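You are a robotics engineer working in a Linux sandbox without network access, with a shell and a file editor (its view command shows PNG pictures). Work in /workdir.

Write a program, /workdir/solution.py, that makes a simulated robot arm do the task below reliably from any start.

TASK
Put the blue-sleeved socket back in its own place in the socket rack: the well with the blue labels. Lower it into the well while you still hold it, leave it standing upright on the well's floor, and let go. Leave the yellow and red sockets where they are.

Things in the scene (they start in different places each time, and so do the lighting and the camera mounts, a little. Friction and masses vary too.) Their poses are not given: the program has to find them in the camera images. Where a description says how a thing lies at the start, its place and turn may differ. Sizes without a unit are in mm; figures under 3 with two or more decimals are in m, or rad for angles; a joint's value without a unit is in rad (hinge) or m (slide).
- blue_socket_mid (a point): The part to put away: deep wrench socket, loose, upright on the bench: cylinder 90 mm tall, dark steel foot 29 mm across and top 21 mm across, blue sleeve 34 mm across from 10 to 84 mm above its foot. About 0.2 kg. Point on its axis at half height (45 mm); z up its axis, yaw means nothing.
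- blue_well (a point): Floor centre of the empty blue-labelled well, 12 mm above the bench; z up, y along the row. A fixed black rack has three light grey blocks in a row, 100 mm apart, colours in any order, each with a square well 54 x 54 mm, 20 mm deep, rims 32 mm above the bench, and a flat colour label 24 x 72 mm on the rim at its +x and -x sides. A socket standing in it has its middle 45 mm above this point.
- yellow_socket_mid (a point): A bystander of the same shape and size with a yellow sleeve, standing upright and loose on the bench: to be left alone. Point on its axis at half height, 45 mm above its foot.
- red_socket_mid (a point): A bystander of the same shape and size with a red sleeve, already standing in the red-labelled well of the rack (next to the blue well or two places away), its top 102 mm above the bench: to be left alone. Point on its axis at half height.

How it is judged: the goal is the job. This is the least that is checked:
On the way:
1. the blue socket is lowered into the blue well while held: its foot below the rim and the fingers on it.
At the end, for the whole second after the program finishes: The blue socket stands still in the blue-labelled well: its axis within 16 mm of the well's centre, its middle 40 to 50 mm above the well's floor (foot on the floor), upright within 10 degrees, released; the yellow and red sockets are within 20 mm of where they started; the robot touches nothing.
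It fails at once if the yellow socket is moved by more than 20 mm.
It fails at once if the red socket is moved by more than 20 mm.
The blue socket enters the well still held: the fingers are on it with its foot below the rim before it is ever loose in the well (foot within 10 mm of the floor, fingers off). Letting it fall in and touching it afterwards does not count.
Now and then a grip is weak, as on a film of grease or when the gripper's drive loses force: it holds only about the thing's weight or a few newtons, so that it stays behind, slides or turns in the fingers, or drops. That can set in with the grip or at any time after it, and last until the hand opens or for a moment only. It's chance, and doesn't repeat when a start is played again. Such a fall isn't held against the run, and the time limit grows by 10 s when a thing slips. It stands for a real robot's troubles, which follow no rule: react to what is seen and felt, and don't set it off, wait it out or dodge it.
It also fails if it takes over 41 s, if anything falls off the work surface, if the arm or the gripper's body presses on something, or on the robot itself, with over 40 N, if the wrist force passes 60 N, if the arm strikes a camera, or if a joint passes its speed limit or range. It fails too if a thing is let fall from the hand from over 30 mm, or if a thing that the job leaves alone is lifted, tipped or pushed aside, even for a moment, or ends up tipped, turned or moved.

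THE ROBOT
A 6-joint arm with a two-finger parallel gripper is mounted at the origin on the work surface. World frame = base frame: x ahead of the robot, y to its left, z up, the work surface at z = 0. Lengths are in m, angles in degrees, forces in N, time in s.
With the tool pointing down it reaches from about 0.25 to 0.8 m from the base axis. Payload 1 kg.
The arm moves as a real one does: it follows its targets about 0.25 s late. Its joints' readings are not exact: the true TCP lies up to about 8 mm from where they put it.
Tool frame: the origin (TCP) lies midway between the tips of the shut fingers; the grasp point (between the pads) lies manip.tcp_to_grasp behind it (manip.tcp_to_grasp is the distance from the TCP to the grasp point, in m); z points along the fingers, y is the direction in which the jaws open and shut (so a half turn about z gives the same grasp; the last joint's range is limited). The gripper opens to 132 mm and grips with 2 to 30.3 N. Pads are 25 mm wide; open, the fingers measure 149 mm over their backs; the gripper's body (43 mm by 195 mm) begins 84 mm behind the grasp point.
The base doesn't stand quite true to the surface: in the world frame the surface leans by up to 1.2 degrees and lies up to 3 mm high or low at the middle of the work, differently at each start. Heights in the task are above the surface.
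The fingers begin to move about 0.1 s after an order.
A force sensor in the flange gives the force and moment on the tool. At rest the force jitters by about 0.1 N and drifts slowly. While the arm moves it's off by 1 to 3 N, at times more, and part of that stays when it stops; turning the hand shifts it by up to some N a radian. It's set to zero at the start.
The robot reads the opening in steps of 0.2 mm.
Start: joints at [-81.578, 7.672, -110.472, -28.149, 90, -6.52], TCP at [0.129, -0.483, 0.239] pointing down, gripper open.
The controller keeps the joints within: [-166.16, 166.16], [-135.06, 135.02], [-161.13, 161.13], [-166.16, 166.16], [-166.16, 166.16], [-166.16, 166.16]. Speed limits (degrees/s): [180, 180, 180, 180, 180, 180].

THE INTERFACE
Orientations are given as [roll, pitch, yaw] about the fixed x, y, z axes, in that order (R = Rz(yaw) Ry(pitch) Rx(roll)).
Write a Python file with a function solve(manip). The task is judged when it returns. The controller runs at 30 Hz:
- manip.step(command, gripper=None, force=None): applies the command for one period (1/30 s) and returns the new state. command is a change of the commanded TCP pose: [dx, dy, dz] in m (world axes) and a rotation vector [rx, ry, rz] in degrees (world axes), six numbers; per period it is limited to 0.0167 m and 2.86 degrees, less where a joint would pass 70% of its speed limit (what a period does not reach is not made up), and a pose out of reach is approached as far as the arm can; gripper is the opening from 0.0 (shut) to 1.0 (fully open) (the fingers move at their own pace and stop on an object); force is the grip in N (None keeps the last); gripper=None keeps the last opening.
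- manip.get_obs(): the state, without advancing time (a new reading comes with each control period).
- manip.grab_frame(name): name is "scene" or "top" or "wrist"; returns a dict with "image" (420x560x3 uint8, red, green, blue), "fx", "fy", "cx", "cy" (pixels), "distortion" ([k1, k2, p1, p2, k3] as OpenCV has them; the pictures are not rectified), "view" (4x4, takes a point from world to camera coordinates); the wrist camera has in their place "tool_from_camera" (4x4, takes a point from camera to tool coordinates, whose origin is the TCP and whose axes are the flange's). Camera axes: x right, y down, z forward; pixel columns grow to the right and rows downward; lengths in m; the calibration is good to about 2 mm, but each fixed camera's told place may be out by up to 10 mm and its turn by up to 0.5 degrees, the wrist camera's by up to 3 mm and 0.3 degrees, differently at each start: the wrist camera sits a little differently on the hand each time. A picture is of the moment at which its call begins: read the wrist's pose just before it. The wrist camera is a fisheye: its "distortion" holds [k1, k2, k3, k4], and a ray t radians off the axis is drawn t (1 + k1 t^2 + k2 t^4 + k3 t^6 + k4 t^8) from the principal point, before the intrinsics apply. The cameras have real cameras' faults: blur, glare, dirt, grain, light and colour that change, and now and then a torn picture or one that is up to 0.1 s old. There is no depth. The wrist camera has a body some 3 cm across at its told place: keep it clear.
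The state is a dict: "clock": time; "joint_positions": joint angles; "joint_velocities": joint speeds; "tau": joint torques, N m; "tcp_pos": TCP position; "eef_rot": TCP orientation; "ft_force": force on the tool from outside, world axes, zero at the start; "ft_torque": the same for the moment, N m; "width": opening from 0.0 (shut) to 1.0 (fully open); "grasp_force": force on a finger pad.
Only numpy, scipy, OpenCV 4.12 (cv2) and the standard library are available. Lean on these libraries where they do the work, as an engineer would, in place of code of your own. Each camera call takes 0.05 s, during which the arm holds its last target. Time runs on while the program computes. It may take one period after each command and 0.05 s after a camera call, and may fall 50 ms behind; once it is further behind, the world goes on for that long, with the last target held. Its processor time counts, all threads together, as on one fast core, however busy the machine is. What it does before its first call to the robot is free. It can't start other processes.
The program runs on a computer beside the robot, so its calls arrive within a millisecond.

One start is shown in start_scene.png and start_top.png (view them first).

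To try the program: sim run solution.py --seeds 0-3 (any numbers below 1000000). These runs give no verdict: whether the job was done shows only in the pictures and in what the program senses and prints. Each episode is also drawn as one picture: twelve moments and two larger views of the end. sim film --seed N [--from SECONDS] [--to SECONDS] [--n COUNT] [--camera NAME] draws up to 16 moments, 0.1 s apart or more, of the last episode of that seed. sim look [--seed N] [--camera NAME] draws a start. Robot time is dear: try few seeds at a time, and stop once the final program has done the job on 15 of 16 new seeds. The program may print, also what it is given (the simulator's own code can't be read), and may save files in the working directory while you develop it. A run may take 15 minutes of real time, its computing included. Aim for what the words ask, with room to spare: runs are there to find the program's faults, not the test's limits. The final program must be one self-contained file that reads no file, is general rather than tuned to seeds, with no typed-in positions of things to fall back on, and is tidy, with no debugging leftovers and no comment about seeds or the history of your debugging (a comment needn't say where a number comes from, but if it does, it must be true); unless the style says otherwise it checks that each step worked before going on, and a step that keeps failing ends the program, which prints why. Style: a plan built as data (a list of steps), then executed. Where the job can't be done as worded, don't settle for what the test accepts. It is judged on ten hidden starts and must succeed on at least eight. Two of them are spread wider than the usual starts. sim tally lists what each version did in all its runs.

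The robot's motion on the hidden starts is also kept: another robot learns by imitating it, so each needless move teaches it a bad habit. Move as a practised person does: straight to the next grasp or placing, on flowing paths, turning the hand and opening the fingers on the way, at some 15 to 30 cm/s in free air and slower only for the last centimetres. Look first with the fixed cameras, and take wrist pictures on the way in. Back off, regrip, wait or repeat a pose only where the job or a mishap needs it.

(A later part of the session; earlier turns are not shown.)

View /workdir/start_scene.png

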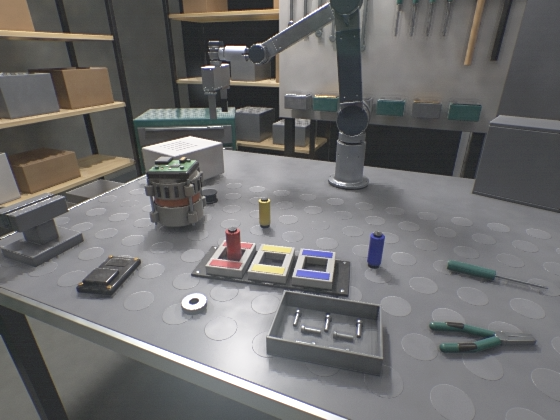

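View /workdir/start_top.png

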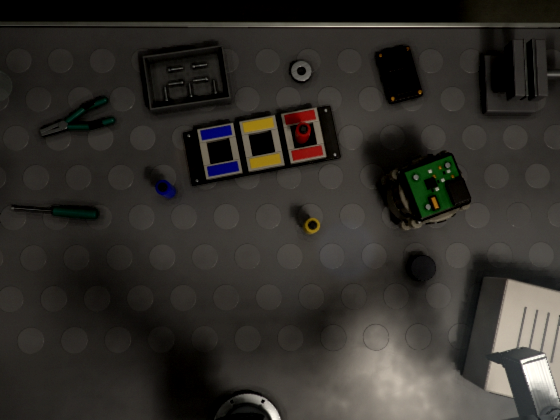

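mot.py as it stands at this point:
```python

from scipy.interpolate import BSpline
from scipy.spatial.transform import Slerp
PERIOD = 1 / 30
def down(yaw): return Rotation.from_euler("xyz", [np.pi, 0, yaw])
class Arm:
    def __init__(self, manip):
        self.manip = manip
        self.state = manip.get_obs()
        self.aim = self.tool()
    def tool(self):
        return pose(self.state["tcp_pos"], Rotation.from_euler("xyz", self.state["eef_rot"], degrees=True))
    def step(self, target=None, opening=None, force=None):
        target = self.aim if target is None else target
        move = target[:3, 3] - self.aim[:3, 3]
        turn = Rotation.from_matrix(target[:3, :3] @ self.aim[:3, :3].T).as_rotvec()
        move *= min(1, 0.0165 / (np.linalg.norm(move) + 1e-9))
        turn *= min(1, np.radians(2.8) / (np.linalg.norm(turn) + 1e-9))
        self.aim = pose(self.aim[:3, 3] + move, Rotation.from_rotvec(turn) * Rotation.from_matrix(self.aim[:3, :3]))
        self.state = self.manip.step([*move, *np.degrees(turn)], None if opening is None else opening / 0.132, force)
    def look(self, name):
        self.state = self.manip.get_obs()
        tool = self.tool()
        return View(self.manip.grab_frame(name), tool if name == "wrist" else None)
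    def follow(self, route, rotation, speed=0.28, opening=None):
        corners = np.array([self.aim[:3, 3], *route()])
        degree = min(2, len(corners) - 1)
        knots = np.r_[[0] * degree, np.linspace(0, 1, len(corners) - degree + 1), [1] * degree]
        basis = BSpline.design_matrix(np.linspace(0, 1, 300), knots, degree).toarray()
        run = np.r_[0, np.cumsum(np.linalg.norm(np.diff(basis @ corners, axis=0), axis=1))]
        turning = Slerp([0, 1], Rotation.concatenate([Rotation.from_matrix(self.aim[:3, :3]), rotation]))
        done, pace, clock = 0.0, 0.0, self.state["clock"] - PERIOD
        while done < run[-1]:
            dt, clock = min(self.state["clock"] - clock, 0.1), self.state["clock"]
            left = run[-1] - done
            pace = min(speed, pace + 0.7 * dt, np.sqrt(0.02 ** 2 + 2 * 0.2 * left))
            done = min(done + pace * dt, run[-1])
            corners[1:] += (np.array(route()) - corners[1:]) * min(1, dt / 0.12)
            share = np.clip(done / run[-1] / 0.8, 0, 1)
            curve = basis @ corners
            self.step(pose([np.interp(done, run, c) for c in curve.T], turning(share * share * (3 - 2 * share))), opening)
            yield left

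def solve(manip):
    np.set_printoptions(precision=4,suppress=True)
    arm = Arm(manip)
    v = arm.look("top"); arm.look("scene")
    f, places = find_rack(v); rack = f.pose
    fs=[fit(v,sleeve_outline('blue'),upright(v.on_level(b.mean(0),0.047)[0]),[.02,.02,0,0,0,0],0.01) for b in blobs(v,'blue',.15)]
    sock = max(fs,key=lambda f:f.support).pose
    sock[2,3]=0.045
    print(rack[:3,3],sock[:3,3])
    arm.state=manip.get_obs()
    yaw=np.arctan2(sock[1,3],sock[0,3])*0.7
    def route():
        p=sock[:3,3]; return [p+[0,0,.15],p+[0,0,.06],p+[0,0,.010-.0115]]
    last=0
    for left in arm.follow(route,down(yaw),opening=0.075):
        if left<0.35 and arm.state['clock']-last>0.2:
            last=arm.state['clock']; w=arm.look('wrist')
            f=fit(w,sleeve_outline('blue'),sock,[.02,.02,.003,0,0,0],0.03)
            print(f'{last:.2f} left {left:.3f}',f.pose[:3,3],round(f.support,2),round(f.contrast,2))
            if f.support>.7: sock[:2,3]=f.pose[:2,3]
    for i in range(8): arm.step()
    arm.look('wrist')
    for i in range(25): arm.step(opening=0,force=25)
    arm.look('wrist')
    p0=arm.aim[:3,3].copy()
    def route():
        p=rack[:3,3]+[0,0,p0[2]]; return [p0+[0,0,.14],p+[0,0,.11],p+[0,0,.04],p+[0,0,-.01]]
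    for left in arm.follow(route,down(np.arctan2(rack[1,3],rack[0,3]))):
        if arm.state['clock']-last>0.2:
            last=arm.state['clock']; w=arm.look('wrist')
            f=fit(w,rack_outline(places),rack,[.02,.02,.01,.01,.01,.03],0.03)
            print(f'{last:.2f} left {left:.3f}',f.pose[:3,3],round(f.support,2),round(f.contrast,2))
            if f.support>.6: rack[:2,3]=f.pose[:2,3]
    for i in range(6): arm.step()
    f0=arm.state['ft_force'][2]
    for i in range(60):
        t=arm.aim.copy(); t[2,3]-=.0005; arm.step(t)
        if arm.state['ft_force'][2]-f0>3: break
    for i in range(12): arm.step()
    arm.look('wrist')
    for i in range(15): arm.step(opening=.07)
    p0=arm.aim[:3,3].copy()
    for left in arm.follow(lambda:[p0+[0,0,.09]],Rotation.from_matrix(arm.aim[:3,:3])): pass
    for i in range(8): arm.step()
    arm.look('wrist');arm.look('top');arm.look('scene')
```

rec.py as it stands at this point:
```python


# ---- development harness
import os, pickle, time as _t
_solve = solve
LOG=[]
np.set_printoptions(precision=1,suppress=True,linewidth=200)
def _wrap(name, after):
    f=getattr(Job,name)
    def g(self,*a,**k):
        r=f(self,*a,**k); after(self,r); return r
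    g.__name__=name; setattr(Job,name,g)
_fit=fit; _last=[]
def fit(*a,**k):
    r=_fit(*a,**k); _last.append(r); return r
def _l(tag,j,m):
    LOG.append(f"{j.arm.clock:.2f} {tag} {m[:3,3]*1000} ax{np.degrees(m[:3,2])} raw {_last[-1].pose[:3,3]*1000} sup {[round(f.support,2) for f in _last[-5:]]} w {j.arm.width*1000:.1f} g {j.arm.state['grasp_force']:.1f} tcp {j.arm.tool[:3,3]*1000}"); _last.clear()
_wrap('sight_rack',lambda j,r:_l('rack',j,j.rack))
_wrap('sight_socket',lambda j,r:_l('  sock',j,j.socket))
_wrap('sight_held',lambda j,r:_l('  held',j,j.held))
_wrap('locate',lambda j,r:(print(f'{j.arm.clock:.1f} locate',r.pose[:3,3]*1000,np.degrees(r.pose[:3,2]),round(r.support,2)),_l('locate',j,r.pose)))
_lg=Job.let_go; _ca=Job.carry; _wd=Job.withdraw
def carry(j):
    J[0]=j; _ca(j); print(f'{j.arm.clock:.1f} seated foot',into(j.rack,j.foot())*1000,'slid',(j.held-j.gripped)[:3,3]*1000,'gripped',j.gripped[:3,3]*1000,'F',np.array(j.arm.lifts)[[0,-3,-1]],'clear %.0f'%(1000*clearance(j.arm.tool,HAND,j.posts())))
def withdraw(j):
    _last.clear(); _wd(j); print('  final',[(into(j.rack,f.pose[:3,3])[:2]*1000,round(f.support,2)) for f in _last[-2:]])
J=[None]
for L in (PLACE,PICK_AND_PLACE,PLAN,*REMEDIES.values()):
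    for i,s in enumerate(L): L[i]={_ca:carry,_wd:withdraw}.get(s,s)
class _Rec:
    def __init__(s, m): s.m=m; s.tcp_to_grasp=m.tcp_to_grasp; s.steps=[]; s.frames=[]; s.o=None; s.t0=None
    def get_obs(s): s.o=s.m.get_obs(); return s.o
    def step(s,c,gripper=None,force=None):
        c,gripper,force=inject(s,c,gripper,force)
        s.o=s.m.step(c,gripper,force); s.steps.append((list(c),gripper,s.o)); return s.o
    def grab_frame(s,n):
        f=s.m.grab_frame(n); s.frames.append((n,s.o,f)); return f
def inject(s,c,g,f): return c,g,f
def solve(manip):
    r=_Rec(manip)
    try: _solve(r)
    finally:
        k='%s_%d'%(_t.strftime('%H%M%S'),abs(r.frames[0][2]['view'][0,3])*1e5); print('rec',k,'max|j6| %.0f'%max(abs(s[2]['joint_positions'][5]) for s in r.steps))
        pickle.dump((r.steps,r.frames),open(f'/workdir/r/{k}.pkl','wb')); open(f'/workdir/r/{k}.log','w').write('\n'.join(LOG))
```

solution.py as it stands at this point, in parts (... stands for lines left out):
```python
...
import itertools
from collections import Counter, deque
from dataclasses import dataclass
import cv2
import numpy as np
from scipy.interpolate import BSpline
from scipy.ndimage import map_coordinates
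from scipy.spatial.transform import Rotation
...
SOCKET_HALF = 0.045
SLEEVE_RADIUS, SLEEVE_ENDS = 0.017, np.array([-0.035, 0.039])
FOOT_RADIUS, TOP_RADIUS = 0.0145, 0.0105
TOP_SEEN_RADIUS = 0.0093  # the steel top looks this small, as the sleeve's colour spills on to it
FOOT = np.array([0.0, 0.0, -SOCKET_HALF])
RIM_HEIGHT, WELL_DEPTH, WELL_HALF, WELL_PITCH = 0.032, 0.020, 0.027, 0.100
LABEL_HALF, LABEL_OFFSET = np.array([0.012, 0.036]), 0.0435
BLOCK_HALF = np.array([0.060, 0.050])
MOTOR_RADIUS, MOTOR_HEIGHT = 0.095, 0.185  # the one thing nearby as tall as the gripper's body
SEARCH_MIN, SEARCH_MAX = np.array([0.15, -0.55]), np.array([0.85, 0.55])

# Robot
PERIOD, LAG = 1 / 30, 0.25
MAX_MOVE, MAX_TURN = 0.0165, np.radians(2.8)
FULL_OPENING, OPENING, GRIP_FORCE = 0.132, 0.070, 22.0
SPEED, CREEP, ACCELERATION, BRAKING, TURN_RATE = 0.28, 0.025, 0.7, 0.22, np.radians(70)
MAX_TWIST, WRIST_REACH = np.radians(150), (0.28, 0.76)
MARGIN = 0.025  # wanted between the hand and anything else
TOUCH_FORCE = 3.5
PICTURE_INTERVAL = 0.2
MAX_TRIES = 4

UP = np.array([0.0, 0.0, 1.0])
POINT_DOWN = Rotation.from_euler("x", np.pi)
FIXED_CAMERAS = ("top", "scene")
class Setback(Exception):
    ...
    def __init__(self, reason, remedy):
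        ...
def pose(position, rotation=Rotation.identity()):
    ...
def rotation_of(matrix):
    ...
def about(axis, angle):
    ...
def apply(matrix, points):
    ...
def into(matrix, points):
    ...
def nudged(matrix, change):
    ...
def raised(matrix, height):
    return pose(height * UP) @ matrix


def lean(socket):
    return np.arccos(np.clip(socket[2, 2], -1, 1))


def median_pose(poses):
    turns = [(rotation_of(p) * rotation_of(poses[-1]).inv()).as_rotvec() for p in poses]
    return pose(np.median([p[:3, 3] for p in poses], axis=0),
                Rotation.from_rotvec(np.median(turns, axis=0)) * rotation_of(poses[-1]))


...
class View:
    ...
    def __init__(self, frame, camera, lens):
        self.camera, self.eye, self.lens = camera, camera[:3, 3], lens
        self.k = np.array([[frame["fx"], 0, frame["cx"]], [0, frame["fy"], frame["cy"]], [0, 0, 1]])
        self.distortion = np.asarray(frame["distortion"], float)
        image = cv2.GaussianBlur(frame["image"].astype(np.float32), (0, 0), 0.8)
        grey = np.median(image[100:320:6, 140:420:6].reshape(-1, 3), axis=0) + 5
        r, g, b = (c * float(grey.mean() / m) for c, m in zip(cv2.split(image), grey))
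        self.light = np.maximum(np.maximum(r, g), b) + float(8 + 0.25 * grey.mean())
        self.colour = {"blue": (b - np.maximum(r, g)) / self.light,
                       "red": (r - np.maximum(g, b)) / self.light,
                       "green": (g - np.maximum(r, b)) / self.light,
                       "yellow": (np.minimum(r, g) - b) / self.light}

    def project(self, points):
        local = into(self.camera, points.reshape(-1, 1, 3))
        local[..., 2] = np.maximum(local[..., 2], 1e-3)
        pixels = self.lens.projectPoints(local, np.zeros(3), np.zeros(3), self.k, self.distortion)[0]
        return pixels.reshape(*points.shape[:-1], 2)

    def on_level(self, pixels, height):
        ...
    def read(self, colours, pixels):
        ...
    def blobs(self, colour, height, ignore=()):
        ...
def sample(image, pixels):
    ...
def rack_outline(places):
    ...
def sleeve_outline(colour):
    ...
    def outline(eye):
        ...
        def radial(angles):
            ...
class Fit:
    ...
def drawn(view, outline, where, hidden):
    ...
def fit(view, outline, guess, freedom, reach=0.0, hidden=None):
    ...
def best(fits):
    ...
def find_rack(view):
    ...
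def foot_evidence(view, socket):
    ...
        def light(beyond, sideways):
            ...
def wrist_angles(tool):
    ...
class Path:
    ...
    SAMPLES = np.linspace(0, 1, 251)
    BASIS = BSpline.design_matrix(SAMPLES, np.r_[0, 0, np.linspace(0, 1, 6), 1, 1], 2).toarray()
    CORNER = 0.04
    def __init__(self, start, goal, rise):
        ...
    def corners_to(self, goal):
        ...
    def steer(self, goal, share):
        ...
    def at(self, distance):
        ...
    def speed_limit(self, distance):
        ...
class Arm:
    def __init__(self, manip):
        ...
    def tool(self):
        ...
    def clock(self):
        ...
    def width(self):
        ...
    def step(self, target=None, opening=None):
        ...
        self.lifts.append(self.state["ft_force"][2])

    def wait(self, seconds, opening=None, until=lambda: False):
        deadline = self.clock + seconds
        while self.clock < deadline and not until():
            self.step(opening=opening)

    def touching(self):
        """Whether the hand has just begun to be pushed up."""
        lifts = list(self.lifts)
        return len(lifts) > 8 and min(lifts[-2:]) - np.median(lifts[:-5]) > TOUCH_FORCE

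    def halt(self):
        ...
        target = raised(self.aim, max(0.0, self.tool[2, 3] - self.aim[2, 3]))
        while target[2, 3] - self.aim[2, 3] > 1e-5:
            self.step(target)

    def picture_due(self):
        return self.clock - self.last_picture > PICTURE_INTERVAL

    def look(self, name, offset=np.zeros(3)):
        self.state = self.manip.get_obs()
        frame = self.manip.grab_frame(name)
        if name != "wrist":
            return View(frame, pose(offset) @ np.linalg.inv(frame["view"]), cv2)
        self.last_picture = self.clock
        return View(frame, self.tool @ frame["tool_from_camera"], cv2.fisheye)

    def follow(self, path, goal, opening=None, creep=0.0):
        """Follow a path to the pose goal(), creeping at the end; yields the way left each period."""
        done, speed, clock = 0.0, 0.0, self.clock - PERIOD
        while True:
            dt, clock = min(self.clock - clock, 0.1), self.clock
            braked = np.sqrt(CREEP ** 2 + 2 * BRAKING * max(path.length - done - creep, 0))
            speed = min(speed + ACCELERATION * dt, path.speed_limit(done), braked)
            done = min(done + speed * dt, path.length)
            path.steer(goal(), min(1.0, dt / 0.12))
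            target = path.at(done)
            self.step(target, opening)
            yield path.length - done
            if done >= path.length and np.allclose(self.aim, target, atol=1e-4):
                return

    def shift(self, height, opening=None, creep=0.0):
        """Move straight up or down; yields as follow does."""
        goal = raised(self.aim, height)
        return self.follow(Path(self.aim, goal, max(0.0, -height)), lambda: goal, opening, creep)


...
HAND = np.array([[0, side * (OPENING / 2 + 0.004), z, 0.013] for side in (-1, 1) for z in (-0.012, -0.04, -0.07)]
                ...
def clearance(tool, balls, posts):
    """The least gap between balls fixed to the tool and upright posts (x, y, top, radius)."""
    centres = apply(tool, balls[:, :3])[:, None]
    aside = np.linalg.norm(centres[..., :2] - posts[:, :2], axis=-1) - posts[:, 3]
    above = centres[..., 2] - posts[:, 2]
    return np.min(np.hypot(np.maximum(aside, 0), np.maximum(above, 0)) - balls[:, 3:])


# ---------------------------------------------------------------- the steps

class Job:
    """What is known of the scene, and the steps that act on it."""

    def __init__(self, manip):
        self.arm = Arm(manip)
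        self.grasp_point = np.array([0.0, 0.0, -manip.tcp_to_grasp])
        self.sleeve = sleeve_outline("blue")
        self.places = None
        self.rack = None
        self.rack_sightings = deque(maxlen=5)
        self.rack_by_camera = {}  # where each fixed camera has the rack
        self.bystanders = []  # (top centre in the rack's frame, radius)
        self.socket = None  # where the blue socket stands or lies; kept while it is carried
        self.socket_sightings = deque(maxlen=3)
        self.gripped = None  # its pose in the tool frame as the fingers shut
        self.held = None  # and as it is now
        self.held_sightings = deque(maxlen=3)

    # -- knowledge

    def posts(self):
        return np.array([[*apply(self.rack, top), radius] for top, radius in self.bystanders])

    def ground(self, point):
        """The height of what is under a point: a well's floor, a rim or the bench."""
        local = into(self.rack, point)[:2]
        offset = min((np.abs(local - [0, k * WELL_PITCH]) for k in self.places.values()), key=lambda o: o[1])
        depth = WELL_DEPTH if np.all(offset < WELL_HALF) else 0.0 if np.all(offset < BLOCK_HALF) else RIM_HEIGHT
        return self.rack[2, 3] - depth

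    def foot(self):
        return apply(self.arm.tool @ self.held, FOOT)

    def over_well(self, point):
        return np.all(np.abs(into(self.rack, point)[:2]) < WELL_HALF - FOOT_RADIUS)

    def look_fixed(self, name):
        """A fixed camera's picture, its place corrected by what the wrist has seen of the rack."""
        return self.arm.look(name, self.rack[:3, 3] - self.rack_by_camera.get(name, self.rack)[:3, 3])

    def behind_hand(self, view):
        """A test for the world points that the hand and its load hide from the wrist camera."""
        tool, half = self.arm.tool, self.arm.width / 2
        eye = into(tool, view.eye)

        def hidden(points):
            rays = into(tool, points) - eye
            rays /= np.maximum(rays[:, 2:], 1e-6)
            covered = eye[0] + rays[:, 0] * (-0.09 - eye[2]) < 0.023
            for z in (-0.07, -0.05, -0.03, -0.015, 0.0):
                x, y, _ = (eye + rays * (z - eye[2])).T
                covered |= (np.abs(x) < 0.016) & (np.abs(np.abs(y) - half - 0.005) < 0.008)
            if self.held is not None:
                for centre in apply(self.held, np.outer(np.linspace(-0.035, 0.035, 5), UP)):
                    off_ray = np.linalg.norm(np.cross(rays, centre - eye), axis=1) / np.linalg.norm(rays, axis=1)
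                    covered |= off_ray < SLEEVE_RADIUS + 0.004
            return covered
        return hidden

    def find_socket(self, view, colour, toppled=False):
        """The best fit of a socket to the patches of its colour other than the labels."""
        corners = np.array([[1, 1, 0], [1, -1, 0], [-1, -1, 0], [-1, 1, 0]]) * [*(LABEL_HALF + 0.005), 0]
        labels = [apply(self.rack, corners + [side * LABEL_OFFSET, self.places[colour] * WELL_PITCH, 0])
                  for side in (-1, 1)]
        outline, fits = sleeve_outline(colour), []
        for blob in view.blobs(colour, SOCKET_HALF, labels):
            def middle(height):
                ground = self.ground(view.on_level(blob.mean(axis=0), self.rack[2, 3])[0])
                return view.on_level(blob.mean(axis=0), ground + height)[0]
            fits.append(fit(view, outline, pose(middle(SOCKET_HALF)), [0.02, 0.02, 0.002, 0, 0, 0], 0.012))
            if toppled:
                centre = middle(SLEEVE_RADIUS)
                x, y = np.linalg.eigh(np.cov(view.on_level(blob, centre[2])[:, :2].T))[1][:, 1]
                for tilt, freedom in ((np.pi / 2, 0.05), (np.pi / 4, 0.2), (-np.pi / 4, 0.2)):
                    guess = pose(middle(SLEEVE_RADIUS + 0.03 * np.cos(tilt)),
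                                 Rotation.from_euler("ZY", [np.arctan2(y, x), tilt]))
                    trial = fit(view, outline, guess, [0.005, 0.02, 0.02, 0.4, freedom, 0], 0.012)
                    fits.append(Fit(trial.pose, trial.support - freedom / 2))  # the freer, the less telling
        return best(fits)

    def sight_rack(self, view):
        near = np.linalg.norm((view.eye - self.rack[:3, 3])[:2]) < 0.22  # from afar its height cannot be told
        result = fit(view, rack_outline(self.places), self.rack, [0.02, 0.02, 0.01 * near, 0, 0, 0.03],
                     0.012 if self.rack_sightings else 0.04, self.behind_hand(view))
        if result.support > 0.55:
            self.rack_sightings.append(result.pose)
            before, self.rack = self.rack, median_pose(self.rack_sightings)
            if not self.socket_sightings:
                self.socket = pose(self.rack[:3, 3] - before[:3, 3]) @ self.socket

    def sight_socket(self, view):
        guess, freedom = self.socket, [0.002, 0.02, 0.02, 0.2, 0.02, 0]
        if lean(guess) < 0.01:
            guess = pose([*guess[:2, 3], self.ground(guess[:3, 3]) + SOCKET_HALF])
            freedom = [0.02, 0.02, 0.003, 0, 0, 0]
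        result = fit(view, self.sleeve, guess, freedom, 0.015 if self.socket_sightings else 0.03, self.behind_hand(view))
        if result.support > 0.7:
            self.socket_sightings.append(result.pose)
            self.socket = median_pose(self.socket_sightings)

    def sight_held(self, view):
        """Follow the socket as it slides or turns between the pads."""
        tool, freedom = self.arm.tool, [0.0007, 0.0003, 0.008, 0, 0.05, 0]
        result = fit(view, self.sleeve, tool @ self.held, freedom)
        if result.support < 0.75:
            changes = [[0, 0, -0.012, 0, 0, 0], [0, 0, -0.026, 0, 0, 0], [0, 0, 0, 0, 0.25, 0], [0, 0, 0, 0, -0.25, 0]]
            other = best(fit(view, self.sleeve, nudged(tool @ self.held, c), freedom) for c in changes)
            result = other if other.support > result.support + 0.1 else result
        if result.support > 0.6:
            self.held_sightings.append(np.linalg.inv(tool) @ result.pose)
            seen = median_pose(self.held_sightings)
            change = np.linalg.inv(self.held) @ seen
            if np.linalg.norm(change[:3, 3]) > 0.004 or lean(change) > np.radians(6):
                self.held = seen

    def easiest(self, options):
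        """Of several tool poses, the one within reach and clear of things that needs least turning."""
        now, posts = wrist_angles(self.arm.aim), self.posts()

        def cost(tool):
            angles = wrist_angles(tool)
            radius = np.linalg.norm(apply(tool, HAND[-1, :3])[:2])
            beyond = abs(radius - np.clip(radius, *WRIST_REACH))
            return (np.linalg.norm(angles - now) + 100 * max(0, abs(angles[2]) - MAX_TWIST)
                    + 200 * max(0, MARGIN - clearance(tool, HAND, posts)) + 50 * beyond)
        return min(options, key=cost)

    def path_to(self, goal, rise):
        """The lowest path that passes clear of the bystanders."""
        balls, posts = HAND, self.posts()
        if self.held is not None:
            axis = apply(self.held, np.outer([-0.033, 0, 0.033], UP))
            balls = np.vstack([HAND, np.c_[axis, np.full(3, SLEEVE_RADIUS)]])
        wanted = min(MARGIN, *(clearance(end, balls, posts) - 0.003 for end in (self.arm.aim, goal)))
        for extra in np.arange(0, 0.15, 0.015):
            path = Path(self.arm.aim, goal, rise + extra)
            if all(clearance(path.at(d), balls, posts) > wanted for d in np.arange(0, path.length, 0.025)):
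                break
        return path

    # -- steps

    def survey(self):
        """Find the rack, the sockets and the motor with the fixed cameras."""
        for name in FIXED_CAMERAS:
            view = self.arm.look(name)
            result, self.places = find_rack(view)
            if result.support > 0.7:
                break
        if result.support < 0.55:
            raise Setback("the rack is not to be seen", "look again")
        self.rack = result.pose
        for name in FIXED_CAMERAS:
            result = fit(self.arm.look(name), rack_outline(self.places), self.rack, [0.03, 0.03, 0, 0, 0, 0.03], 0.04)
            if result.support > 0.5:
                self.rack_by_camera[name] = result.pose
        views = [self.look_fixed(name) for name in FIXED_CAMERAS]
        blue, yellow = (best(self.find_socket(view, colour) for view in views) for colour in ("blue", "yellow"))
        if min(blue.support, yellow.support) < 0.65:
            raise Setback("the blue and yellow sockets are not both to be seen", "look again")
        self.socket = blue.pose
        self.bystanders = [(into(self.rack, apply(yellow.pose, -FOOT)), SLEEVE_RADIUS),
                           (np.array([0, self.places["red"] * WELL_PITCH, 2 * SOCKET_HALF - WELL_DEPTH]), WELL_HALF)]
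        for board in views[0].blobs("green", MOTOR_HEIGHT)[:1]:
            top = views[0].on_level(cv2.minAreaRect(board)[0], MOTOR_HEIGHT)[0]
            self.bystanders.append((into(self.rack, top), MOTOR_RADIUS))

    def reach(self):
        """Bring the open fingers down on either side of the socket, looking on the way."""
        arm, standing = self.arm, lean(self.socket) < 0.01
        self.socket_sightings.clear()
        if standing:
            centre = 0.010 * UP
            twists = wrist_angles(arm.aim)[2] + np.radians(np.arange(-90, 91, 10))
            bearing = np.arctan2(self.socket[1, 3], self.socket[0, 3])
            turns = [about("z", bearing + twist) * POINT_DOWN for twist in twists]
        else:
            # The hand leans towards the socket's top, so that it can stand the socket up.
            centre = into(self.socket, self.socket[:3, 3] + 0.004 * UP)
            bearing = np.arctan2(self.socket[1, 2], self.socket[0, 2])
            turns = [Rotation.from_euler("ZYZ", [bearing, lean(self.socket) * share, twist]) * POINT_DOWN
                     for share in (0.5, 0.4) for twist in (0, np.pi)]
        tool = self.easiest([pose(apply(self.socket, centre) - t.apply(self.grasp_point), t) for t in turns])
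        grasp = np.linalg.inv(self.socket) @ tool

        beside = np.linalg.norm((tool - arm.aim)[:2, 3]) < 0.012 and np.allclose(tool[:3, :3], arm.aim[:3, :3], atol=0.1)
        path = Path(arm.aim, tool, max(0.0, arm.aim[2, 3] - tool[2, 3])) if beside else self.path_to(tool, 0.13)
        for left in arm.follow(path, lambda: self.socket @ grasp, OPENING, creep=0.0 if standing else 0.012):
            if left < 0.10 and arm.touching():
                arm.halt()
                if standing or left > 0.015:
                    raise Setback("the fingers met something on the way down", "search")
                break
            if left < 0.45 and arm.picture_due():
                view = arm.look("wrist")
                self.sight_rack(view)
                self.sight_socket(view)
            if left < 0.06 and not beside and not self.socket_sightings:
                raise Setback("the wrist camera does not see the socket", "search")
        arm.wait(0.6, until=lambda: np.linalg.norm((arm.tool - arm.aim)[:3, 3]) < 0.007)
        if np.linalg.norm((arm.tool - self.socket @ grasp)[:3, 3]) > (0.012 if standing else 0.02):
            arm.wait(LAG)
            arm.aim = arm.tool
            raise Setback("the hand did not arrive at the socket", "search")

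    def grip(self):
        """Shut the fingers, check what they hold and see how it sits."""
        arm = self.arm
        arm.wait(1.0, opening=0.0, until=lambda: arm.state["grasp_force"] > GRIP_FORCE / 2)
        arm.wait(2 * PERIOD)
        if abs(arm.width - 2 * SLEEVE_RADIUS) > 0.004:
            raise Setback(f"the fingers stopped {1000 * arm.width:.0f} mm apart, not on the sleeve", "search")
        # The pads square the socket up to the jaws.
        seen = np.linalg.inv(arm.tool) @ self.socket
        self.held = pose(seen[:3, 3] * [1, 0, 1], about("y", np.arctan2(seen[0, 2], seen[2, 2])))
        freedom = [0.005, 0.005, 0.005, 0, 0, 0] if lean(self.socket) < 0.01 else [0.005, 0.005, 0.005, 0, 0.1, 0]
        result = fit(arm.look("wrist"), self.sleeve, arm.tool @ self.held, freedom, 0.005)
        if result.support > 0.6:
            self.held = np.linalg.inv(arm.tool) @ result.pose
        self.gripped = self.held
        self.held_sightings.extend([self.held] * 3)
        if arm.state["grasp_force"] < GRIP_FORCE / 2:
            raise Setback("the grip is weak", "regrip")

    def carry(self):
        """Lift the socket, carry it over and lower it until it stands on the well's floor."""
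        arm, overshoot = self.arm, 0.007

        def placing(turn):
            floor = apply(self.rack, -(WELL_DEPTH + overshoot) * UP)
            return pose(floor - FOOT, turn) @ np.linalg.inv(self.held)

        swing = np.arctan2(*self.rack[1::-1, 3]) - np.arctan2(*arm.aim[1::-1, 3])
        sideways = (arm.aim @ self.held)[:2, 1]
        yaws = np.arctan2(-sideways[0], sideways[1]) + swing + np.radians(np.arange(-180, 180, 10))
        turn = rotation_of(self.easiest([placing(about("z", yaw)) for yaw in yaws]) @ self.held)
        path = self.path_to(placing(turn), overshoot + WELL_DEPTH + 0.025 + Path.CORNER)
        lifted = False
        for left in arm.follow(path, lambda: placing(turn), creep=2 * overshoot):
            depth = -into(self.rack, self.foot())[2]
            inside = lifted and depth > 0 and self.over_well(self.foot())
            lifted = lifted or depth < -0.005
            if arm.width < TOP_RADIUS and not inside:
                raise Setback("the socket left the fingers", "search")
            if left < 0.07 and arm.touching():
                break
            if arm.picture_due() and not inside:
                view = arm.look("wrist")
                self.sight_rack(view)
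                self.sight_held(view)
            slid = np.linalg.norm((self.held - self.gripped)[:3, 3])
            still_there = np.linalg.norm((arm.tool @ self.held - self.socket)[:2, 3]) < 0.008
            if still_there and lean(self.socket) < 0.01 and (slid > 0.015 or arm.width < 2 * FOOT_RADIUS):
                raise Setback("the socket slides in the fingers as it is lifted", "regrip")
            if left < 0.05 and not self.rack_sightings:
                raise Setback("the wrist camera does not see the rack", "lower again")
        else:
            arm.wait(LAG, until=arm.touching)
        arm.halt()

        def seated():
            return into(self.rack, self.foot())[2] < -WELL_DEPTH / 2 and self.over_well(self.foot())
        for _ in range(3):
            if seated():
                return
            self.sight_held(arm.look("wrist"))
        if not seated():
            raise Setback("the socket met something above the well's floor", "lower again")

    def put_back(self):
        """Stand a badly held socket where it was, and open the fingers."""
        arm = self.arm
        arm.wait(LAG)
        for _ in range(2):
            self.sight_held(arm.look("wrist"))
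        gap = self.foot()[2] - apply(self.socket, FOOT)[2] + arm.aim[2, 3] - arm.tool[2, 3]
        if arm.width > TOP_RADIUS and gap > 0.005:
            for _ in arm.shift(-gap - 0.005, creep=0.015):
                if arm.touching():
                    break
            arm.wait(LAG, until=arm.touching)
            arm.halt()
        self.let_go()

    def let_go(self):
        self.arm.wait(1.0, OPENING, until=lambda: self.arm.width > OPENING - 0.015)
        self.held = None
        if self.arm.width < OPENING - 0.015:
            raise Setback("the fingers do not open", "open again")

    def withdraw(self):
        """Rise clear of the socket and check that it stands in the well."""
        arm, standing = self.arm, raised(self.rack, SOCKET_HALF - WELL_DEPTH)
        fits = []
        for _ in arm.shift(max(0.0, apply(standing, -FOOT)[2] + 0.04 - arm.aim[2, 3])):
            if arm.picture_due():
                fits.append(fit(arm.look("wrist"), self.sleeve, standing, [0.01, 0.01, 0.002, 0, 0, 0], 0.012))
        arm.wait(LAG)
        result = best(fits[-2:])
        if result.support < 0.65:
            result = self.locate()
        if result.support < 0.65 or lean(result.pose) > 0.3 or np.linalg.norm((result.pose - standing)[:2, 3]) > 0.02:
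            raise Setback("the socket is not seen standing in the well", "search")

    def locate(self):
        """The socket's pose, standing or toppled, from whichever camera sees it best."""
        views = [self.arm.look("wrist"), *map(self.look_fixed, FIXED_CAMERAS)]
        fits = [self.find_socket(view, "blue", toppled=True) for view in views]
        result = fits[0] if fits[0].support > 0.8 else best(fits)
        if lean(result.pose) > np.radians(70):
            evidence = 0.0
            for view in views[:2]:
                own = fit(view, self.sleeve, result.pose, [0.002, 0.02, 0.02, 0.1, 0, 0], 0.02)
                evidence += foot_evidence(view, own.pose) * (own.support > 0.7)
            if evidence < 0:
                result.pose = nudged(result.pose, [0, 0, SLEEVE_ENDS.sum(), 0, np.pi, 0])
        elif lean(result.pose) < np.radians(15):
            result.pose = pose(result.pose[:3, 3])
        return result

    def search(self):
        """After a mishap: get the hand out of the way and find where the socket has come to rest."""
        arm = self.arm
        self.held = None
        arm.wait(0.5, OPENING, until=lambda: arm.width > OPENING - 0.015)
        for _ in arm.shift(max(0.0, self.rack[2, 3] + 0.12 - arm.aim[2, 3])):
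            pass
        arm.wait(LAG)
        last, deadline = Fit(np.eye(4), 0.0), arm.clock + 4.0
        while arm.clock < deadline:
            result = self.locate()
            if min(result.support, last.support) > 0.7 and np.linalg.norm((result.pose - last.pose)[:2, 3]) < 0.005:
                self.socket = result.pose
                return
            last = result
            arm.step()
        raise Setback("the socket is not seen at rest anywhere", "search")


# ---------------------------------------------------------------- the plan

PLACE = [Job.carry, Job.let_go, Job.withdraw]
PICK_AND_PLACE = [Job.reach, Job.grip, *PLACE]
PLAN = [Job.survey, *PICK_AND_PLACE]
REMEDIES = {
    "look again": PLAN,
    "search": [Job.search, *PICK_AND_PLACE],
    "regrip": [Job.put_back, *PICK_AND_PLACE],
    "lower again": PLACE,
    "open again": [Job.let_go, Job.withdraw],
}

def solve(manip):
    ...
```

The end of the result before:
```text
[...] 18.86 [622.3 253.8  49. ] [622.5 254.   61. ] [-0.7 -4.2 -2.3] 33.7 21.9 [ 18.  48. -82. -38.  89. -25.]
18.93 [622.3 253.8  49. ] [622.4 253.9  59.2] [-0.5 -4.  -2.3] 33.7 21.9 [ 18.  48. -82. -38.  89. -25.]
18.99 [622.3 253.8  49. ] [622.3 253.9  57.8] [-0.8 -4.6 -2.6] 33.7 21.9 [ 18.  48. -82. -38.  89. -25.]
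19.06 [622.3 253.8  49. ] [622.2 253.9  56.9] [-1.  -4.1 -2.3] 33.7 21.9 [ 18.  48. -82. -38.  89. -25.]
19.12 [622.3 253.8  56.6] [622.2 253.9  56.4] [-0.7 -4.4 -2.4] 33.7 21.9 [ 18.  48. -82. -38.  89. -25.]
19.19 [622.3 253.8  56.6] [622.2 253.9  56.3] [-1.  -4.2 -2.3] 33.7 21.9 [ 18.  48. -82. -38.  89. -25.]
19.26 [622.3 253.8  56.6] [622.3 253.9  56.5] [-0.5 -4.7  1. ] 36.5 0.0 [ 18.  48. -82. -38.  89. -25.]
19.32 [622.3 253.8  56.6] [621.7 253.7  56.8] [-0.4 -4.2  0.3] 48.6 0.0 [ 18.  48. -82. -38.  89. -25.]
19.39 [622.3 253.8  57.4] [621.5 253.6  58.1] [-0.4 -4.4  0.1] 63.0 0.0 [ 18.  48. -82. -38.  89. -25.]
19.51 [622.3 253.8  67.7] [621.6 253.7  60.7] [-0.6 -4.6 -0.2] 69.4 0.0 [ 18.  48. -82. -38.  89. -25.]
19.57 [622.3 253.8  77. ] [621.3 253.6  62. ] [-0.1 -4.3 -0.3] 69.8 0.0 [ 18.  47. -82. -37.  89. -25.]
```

```bash
cd /workdir; python3 - <<'E'
s=open('solution.py').read()
def rep(a,b):
    global s
    assert s.count(a)==1,a
    s=s.replace(a,b)
def between(a,b,new):
    global s
    i=s.index(a); j=s.index(b,i)
    s=s[:i]+new+s[j:]
rep('''def median_pose(''','''def resting(matrix, height=0.002, yaw=0.0, tilt=0.0):
    """The freedom, in its own axes, of a thing that may have shifted over what it rests on."""
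    vertical = np.abs(matrix[2, :3])
    level = np.sqrt(np.maximum(1 - vertical ** 2, 0))
    return np.r_[0.02 * level + height * vertical, yaw * vertical + [0, tilt, 0]]


def median_pose(''')
rep('''        self.camera, self.eye, self.lens = camera, camera[:3, 3], lens
''','''        self.camera, self.lens = camera, lens
''')
rep('''    def project(self, points):''','''    @property
    def eye(self):
        return self.camera[:3, 3]

    def project(self, points):''')
rep('''    def look(self, name, offset=np.zeros(3)):''','''    def look(self, name):''')
rep('''pose(offset) @ np.linalg.inv(frame["view"])''','''np.linalg.inv(frame["view"])''')
rep("SPEED, CREEP, ACCELERATION, BRAKING, TURN_RATE = 0.28, 0.025, 0.7, 0.22, np.radians(70)",
    "SPEED, CREEP, ACCELERATION, BRAKING, TURN_RATE = 0.28, 0.025, 0.7, 0.22, np.radians(70)")
rep('''    def follow(self, path, goal, opening=None, creep=0.0):
        """Follow a path to the pose goal(), creeping at the end; yields the way left each period."""
''','''    def follow(self, path, goal, opening=None, creep=0.0, pace=CREEP):
        """Follow a path to the pose goal(), the last `creep` m at `pace`; yields the way left each period."""
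''')
rep("np.sqrt(CREEP ** 2 +","np.sqrt(pace ** 2 +")
between("    def shift(self, height","\n\n# Balls",'''    def rise_to(self, height):
        """Move straight up unless already that high; yields as follow does."""
        goal = raised(self.aim, max(0.0, height - self.aim[2, 3]))
        return self.follow(Path(self.aim, goal, 0.0), lambda: goal)
''')
between("    def look_fixed(","    def behind_hand",'''    def aligned(self, name, view):
        """A fixed camera's view, moved so that it has the rack where the rack is known to be."""
        view.camera = pose(self.rack[:3, 3] - self.rack_by_camera.get(name, self.rack)[:3, 3]) @ view.camera
        return view

''')
between("    def find_socket(","    def sight_rack",'''    def guesses(self, view, blob, toppled):
        """The ways a socket could stand or lie to make a patch of colour: (pose, doubt about its tilt)."""
        def middle(height):
            return view.on_level(blob.mean(axis=0), height)[0]

        bench = self.rack[2, 3] - RIM_HEIGHT
        yield pose(middle(self.ground(middle(bench + SOCKET_HALF)) + SOCKET_HALF)), 0.0
        if not toppled:
            return
        along = np.linalg.eigh(np.cov(view.on_level(blob, bench + SLEEVE_RADIUS)[:, :2].T))[1][:, 1]
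        flat = Rotation.from_euler("ZY", [np.arctan2(along[1], along[0]), np.pi / 2])
        on_rack = middle(self.rack[2, 3] + SLEEVE_RADIUS)
        if self.ground(on_rack) <= bench:
            yield pose(middle(bench + SLEEVE_RADIUS), flat), 0.03
            return
        yield pose(on_rack, flat), 0.03
        wells = apply(self.rack, np.array([[0, k * WELL_PITCH, 0] for k in self.places.values()]))
        out = min(on_rack - wells, key=np.linalg.norm)
        along *= np.sign(along @ out[:2])
        yield pose(on_rack, Rotation.from_euler("ZY", [np.arctan2(along[1], along[0]), 1.05])), 0.1  # foot in a well

    def find_socket(self, views, colour, toppled=False):
        """The pose the views agree on best, as measured in the first of them that sees it well."""
        corners = np.array([[1, 1, 0], [1, -1, 0], [-1, -1, 0], [-1, 1, 0]]) * [*(LABEL_HALF + 0.005), 0]
        labels = [apply(self.rack, corners + [side * LABEL_OFFSET, self.places[colour] * WELL_PITCH, 0])
                  for side in (-1, 1)]
        outline = sleeve_outline(colour)
        fits = [fit(view, outline, guess, resting(guess, yaw=0.4, tilt=doubt), 0.012) for view in views
                for blob in view.blobs(colour, SOCKET_HALF, labels) for guess, doubt in self.guesses(view, blob, toppled)]
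        leading = sorted((f for f in fits if f.support > 0.6), key=lambda f: -f.support)[:5]
        checked = [[fit(view, outline, f.pose, resting(f.pose, yaw=0.1), 0.015) for view in views] for f in leading]
        winner = max(checked, key=lambda seen: sum(max(f.support - 0.55, 0) for f in seen), default=[])
        result = next((f for f in winner if f.support > 0.8), best(winner))
        if lean(result.pose) > np.radians(78):
            evidence = sum(foot_evidence(view, f.pose) * (f.support > 0.7) for view, f in zip(views[:2], winner))
            if evidence < 0:
                result.pose = nudged(result.pose, [0, 0, SLEEVE_ENDS.sum(), 0, np.pi, 0])
        return result

    def locate(self):
        """Look for the blue socket, standing or toppled, with all cameras."""
        views = [self.arm.look("wrist"), *(self.aligned(name, self.arm.look(name)) for name in FIXED_CAMERAS)]
        return self.find_socket(views, "blue", toppled=True)

    def remember_socket(self, socket):
        self.socket, self.socket_over_rim = socket, socket[2, 3] - self.rack[2, 3]

''')
between("    def sight_socket(","        if result.support > 0.7:",'''    def sight_socket(self, view):
        guess = raised(self.socket, self.rack[2, 3] + self.socket_over_rim - self.socket[2, 3])
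        freedom = resting(guess, 0.003) if standing(guess) else resting(guess, 0.003, yaw=0.2, tilt=0.02)
        reach = 0.015 if self.socket_sightings else 0.03
        result = fit(view, self.sleeve, guess, freedom, reach, self.behind_hand(view))
''')
rep('''        self.socket_sightings = deque''','''        self.socket_over_rim = None
        self.socket_sightings = deque''')
rep('''def resting(''','''def standing(socket):
    return lean(socket) < 0.01


def resting(''')
between("    def behind_hand(","    def guesses",'''    def behind_hand(self, view, body_only=False):
        """A test for the world points that the hand and its load hide from the wrist camera."""
        tool, half = self.arm.tool, self.arm.width / 2
        eye = into(tool, view.eye)

        def hidden(points):
            rays = into(tool, points) - eye
            rays /= np.maximum(rays[:, 2:], 1e-6)
            covered = eye[0] + rays[:, 0] * (BODY_EDGE[1] - eye[2]) < BODY_EDGE[0]
            if body_only:
                return covered
            for z in (-0.07, -0.05, -0.03, -0.015, 0.0):
                x, y, _ = (eye + rays * (z - eye[2])).T
                covered |= (np.abs(x) < 0.016) & (np.abs(np.abs(y) - half - 0.005) < 0.008)
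            if self.held is not None:
                for centre in apply(self.held, np.outer(np.linspace(*SLEEVE_ENDS, 5), UP)):
                    off_ray = np.linalg.norm(np.cross(rays, centre - eye), axis=1) / np.linalg.norm(rays, axis=1)
                    covered |= off_ray < SLEEVE_RADIUS + 0.004
            return covered
        return hidden

''')
rep("MARGIN = ","BODY_EDGE = (0.023, -0.096)  # x, z of the gripper body's edge that bounds the wrist camera's view\nMARGIN = ")
rep('''        result = fit(view, self.sleeve, tool @ self.held, freedom)
''','''        hidden = self.behind_hand(view, body_only=True)
        result = fit(view, self.sleeve, tool @ self.held, freedom, hidden=hidden)
''')
rep("nudged(tool @ self.held, c), freedom) for","nudged(tool @ self.held, c), freedom, hidden=hidden) for")
between("    def survey(","# ---------------------------------------------------------------- the plan",'''    def survey(self):
        """Find the rack, the sockets and the motor with the fixed cameras."""
        views = [self.arm.look(name) for name in FIXED_CAMERAS]
        found = [find_rack(views[0])]
        if found[0][0].support < 0.75:
            found.append(find_rack(views[1]))
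        rack, self.places = max(found, key=lambda pair: pair[0].support)
        if rack.support < 0.55:
            raise Setback("the rack is not to be seen", "look again")
        self.rack = rack.pose
        for name, view in zip(FIXED_CAMERAS, views):
            own = fit(view, rack_outline(self.places), self.rack, resting(self.rack, 0.0, yaw=0.03), 0.04)
            if own.support > 0.5:
                self.rack_by_camera[name] = own.pose
            self.aligned(name, view)
        blue, yellow = (self.find_socket(views, colour) for colour in ("blue", "yellow"))
        if min(blue.support, yellow.support) < 0.65:
            raise Setback("the blue and yellow sockets are not both to be seen", "look again")
        self.remember_socket(blue.pose)
        self.bystanders = [(into(self.rack, apply(yellow.pose, -FOOT)), SLEEVE_RADIUS),
                           (np.array([0, self.places["red"] * WELL_PITCH, 2 * SOCKET_HALF - WELL_DEPTH]), WELL_HALF)]
        for board in views[0].blobs("green", MOTOR_HEIGHT)[:1]:
            top = views[0].on_level(cv2.minAreaRect(board)[0], MOTOR_HEIGHT)[0]
            self.bystanders.append((into(self.rack, top), MOTOR_RADIUS))

    def choose_grasp(self):
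        """The tool's pose in the socket's frame."""
        if standing(self.socket):
            centre = self.socket[:3, 3] + 0.010 * UP  # above its middle, so that it hangs upright
            twists = wrist_angles(self.arm.aim)[2] + np.radians(np.arange(-90, 91, 10))
            bearing = np.arctan2(self.socket[1, 3], self.socket[0, 3])
            turns = [about("z", bearing + twist) * POINT_DOWN for twist in twists]
        else:
            # The hand leans towards the socket's top, so that it can stand the socket up.
            centre = self.socket[:3, 3] + 0.006 * UP
            bearing = np.arctan2(self.socket[1, 2], self.socket[0, 2])
            turns = [Rotation.from_euler("ZYZ", [bearing, lean(self.socket) * share, twist]) * POINT_DOWN
                     for share in (0.5, 0.4) for twist in (0, np.pi)]
        return np.linalg.inv(self.socket) @ self.easiest([pose(centre - t.apply(self.grasp_point), t) for t in turns])

    def reach(self):
        """Bring the open fingers down on either side of the socket, looking on the way."""
        arm, upright, grasp = self.arm, standing(self.socket), self.choose_grasp()
        self.socket_sightings.clear()

        def goal():
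            return self.socket @ grasp

        above = arm.aim[2, 3] - goal()[2, 3]
        astride = upright and above < 0.08 and np.linalg.norm((goal() - arm.aim)[:2, 3]) < 0.012
        path = Path(arm.aim, goal(), max(0.0, above)) if astride else self.path_to(goal(), np.clip(above, 0.10, 0.13))
        creep, pace = (0.0, CREEP) if upright else (0.018, CREEP / 2)  # toppled, the tips come close to the bench
        for left in arm.follow(path, goal, OPENING, creep, pace):
            if left < 0.10 and arm.touching():
                break
            if creep < left < 0.45 and arm.picture_due():
                view = arm.look("wrist")
                self.sight_rack(view)
                self.sight_socket(view)
            if left < 0.05 and not astride and not self.socket_sightings:
                raise Setback("the wrist camera does not see the socket", "search")
        near = 0.012 if upright else 0.003
        arm.wait(0.6, until=lambda: arm.touching() or np.linalg.norm((arm.tool - arm.aim)[:3, 3]) < near)
        if arm.touching():
            arm.halt()
        if np.linalg.norm((arm.tool - goal())[:3, 3]) > 0.014:
            raise Setback("the fingers did not get down beside the socket", "search")

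    def grip(self):
        """Shut the fingers, check what they hold and see how it sits."""
        arm = self.arm
        arm.wait(0.8, opening=0.0, until=lambda: arm.width < OPENING - 0.02 and arm.gripping())
        if abs(arm.width - 2 * SLEEVE_RADIUS) > 0.003:
            raise Setback(f"the fingers stopped {1000 * arm.width:.0f} mm apart, not on the sleeve", "search")
        # The pads square the socket up to the jaws.
        seen = np.linalg.inv(arm.tool) @ self.socket
        self.held = pose(seen[:3, 3] * [1, 0, 1], about("y", np.arctan2(seen[0, 2], seen[2, 2])))
        view, freedom = arm.look("wrist"), [0.005, 0.005, 0.005, 0, 0.0 if standing(self.socket) else 0.1, 0]
        result = fit(view, self.sleeve, arm.tool @ self.held, freedom, 0.005, self.behind_hand(view, body_only=True))
        if result.support > 0.6:
            self.held = np.linalg.inv(arm.tool) @ result.pose
        self.gripped = self.held
        self.held_sightings.extend([self.held] * 3)
        if not arm.gripping():
            raise Setback("the grip is weak", "regrip")

    def carry(self):
        """Lift the socket, carry it over and lower it until it stands on the well's floor."""
        arm = self.arm
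        overshoot = 0.012  # how far below the expected floor the socket may feel for it

        def placing(turn):
            floor = apply(self.rack, -(WELL_DEPTH + overshoot) * UP)
            return pose(floor - FOOT, turn) @ np.linalg.inv(self.held)

        swing = np.arctan2(*self.rack[1::-1, 3]) - np.arctan2(*arm.aim[1::-1, 3])
        jaws = arm.aim[:2, 1] * self.held[1, 1]
        yaws = np.arctan2(-jaws[0], jaws[1]) + swing + np.radians(np.arange(-180, 180, 10))
        turn = rotation_of(self.easiest([placing(about("z", yaw)) for yaw in yaws]) @ self.held)
        path = self.path_to(placing(turn), overshoot + WELL_DEPTH + 0.025 + Path.CORNER)
        lifted = False
        for left in arm.follow(path, lambda: placing(turn), creep=overshoot + 0.007):
            over_rim = into(self.rack, self.foot())[2]
            lifted = lifted or over_rim > 0.005
            if left < 0.07 and arm.touching():
                break
            if lifted and over_rim < 0 and self.over_well(self.foot()):
                continue
            if arm.picture_due():
                view = arm.look("wrist")
                self.sight_rack(view)
                self.sight_held(view)
            self.check_hold()
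            if left < 0.06 and not self.rack_sightings:
                raise Setback("the wrist camera does not see the rack", "lower again")
        arm.wait(LAG, until=arm.touching)
        arm.halt()

        def seated():
            return into(self.rack, self.foot())[2] < -WELL_DEPTH / 2 and self.over_well(self.foot())
        for _ in range(3):
            if seated():
                return
            self.sight_held(arm.look("wrist"))  # it may have slid down and met the floor early
        if not seated():
            raise Setback("the socket met something above the well's floor", "lower again")

    def check_hold(self):
        """Stop for a lost socket, or for a poor hold while the socket is still over its old place."""
        arm = self.arm
        if arm.width < TOP_RADIUS:
            raise Setback("the socket left the fingers", "search")
        if standing(self.socket) and np.linalg.norm((arm.aim @ self.gripped - self.socket)[:2, 3]) < 0.010:
            if not arm.gripping():
                raise Setback("the grip weakened", "regrip")
            if np.linalg.norm((self.held - self.gripped)[:3, 3]) > 0.015 or arm.width < 2 * FOOT_RADIUS:
                raise Setback("the socket slides in the fingers", "regrip")

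    def put_back(self):
        """Stand a poorly held socket where it was."""
        arm = self.arm

        def goal():
            offset = self.socket[:3, 3] - arm.aim[:3, :3] @ self.held[:3, 3]
            return pose(offset, rotation_of(arm.aim))

        def off_sleeve():
            return arm.width < 2 * FOOT_RADIUS

        if arm.aim[2, 3] - goal()[2, 3] > 0.005:
            for left in arm.follow(Path(arm.aim, goal(), arm.aim[2, 3] - goal()[2, 3]), goal, creep=0.006):
                if off_sleeve() or (left < 0.025 and arm.touching()):
                    break
                if arm.picture_due():
                    self.sight_held(arm.look("wrist"))
            arm.wait(LAG, until=lambda: off_sleeve() or arm.touching())
            arm.halt()

    def let_go(self):
        if not self.arm.open():
            raise Setback("the fingers do not open", "open again")
        self.held = None

    def withdraw(self):
        """Rise clear of the socket and check that it stands in the well."""
        arm, placed = self.arm, raised(self.rack, SOCKET_HALF - WELL_DEPTH)
        fits = []
        for _ in arm.rise_to(apply(placed, -FOOT)[2] + 0.04):
            if arm.picture_due():
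                view = arm.look("wrist")
                fits.append(fit(view, self.sleeve, placed, resting(placed), 0.012, self.behind_hand(view, body_only=True)))
        arm.wait(LAG)
        result = best(fits[-2:])
        if result.support < 0.7:
            result = self.locate()
        if result.support < 0.7:
            raise Setback("the socket is not to be seen", "check again")
        if not standing(result.pose) or np.linalg.norm((result.pose - placed)[:2, 3]) > 0.02:
            raise Setback("the socket does not stand in the well", "search")

    def search(self):
        """After a mishap: get the hand out of the way and find where the socket has come to rest."""
        arm = self.arm
        self.held = None
        arm.open()
        for _ in arm.rise_to(self.rack[2, 3] + 0.12):
            pass
        arm.wait(LAG)
        last, deadline = best([]), arm.clock + 4.0
        while arm.clock < deadline:
            result = self.locate()
            arm.step()
            if min(result.support, last.support) > 0.7 and np.linalg.norm((result.pose - last.pose)[:2, 3]) < 0.005:
                self.remember_socket(result.pose)
                arm.aim = arm.tool  # a hard touch or a limit may have cost the controller some of its orders
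                return
            last = result
        raise Setback("the socket is not seen at rest anywhere", "search")


''')
rep('''    def touching(self):''','''    def open(self):
        """Open the fingers; returns whether they are clear of a socket."""
        def clear():
            return self.width > OPENING - 0.015
        self.step(opening=OPENING)
        self.wait(1.0, until=clear)
        return clear()

    def gripping(self):
        return self.state["grasp_force"] > GRIP_FORCE / 2

    def touching(self):''')
rep('''[Job.put_back, *PICK''','''[Job.put_back, Job.let_go, *PICK''')
rep('''    "open again": [Job.let_go, Job.withdraw],
''','''    "open again": [Job.let_go, Job.withdraw],
    "check again": [Job.withdraw],
''')
open('solution.py','w').write(s)
r=open('rec.py').read()
r=r.replace("pickle.dump((r.steps,r.frames)","pickle.dump((r.steps,r.frames[:110])")
open('rec.py','w').write(r)
E
cat > t9.py <<'E'
from solution import *
import pickle,glob,time
np.set_printoptions(precision=3,suppress=True,linewidth=200)
class M:
    tcp_to_grasp=.0115
    def __init__(s,o,fr): s.o=o; s.fr=fr
    def get_obs(s): return s.o
    def grab_frame(s,n): return s.fr[n]
D=[pickle.load(open(f,'rb')) for f in sorted(glob.glob('d/p*.pkl'))]
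for i,(o,fr) in enumerate(D):
    j=Job(M(o,fr)); t=time.time(); j.survey(); t1=time.time(); g=j.socket@j.choose_grasp(); p=j.path_to(g,.13)
    print(i,j.rack[:2,3],j.socket[:3,3],j.posts()[[0,2],:2].ravel(),list(j.rack_by_camera),np.degrees(wrist_angles(g)[2]).round(),'%.3f %.3f'%(p.rise,clearance(g,HAND,j.posts())),'%.2f %.2f'%(t1-t,time.time()-t1))
fr=D[12][1]; rays=[]
for n,px in (('top',(483,290)),('scene',(175,156))):
    v=View(fr[n],np.linalg.inv(fr[n]['view']),cv2); d=v.on_level(px,0)[0]-v.eye; rays.append((v.eye,d/np.linalg.norm(d)))
print(np.linalg.solve(sum(np.eye(3)-np.outer(d,d) for e,d in rays),sum((np.eye(3)-np.outer(d,d))@e for e,d in rays)))
E
OMP_NUM_THREADS=1 python3 t9.py
```

```text
0 [0.55  0.119] [ 0.503 -0.123  0.045] [ 0.384  0.136  0.588 -0.438] ['top', 'scene'] -0.0 0.130 0.138 0.23 0.00
1 [ 0.591 -0.206] [0.516 0.002 0.045] [ 0.447 -0.119  0.567 -0.416] ['top', 'scene'] -0.0 0.130 0.068 0.22 0.00
2 [0.597 0.084] [0.435 0.192 0.044] [ 0.439 -0.126  0.603 -0.416] ['top', 'scene'] -0.0 0.130 0.130 0.23 0.01
3 [ 0.629 -0.022] [ 0.481 -0.137  0.044] [ 0.44   0.091  0.633 -0.487] ['top', 'scene'] -0.0 0.130 0.099 0.23 0.00
4 [0.629 0.252] [0.506 0.128 0.045] [ 0.446 -0.146  0.615 -0.423] ['top', 'scene'] -0.0 0.130 0.051 0.22 0.01
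5 [ 0.619 -0.096] [ 0.476 -0.258  0.045] [ 0.471  0.221  0.602 -0.436] ['top', 'scene'] -0.0 0.130 0.043 0.23 0.00
6 [0.571 0.154] [ 0.412 -0.274  0.045] [ 0.448  0.175  0.614 -0.424] ['top', 'scene'] -0.0 0.130 0.070 0.22 0.00
7 [ 0.523 -0.008] [0.467 0.143 0.043] [ 0.367 -0.168  0.606 -0.418] ['top', 'scene'] -0.0 0.130 0.230 0.22 0.01
8 [ 0.635 -0.011] [ 0.424 -0.249  0.045] [ 0.426  0.183  0.603 -0.425] ['top', 'scene'] -0.0 0.130 0.070 0.23 0.00
9 [ 0.575 -0.122] [ 0.446 -0.147  0.044] [ 0.473  0.249  0.618 -0.418] ['top', 'scene'] -0.0 0.130 0.152 0.22 0.00
10 [ 0.595 -0.057] [0.49  0.009 0.045] [ 0.421 -0.155  0.588 -0.454] ['top', 'scene'] -0.0 0.130 0.082 0.21 0.00
11 [0.49  0.088] [ 0.542 -0.143  0.045] [ 0.344  0.186  0.582 -0.439] ['top', 'scene'] -0.0 0.130 0.075 0.21 0.01
12 [0.585 0.024] [0.482 0.109 0.045] [ 0.454 -0.099  0.571 -0.453] ['top', 'scene'] -0.0 0.130 0.114 0.23 0.01
13 [ 0.641 -0.036] [ 0.51  -0.09   0.045] [ 0.482  0.119  0.559 -0.413] ['top', 'scene'] -0.0 0.130 0.109 0.23 0.00
14 [ 0.531 -0.079] [0.574 0.206 0.045] [ 0.411 -0.125  0.604 -0.477] ['top', 'scene'] -0.0 0.130 0.102 0.23 0.01
15 [ 0.612 -0.042] [ 0.455 -0.101  0.044] [ 0.429  0.253  0.6   -0.477] ['top', 'scene'] -0.0 0.130 0.137 0.23 0.00
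16 [ 0.543 -0.128] [0.437 0.167 0.045] [ 0.404 -0.202  0.538 -0.398] ['top', 'scene'] -0.0 0.130 0.063 0.23 0.01
17 [ 0.635 -0.163] [ 0.461 -0.139  0.045] [ 0.399  0.062  0.547 -0.463] ['top', 'scene'] -0.0 0.130 0.124 0.23 0.00
18 [ 0.564 -0.121] [ 0.346 -0.346  0.045] [ 0.466  0.188  0.554 -0.441] ['top', 'scene'] -0.0 0.130 0.057 0.23 0.00
19 [0.52  0.033] [ 0.362 -0.253  0.045] [ 0.421  0.247  0.587 -0.417] ['top', 'scene'] -0.0 0.130 0.098 0.24 0.00
[ 0.349 -0.52   0.121]
```

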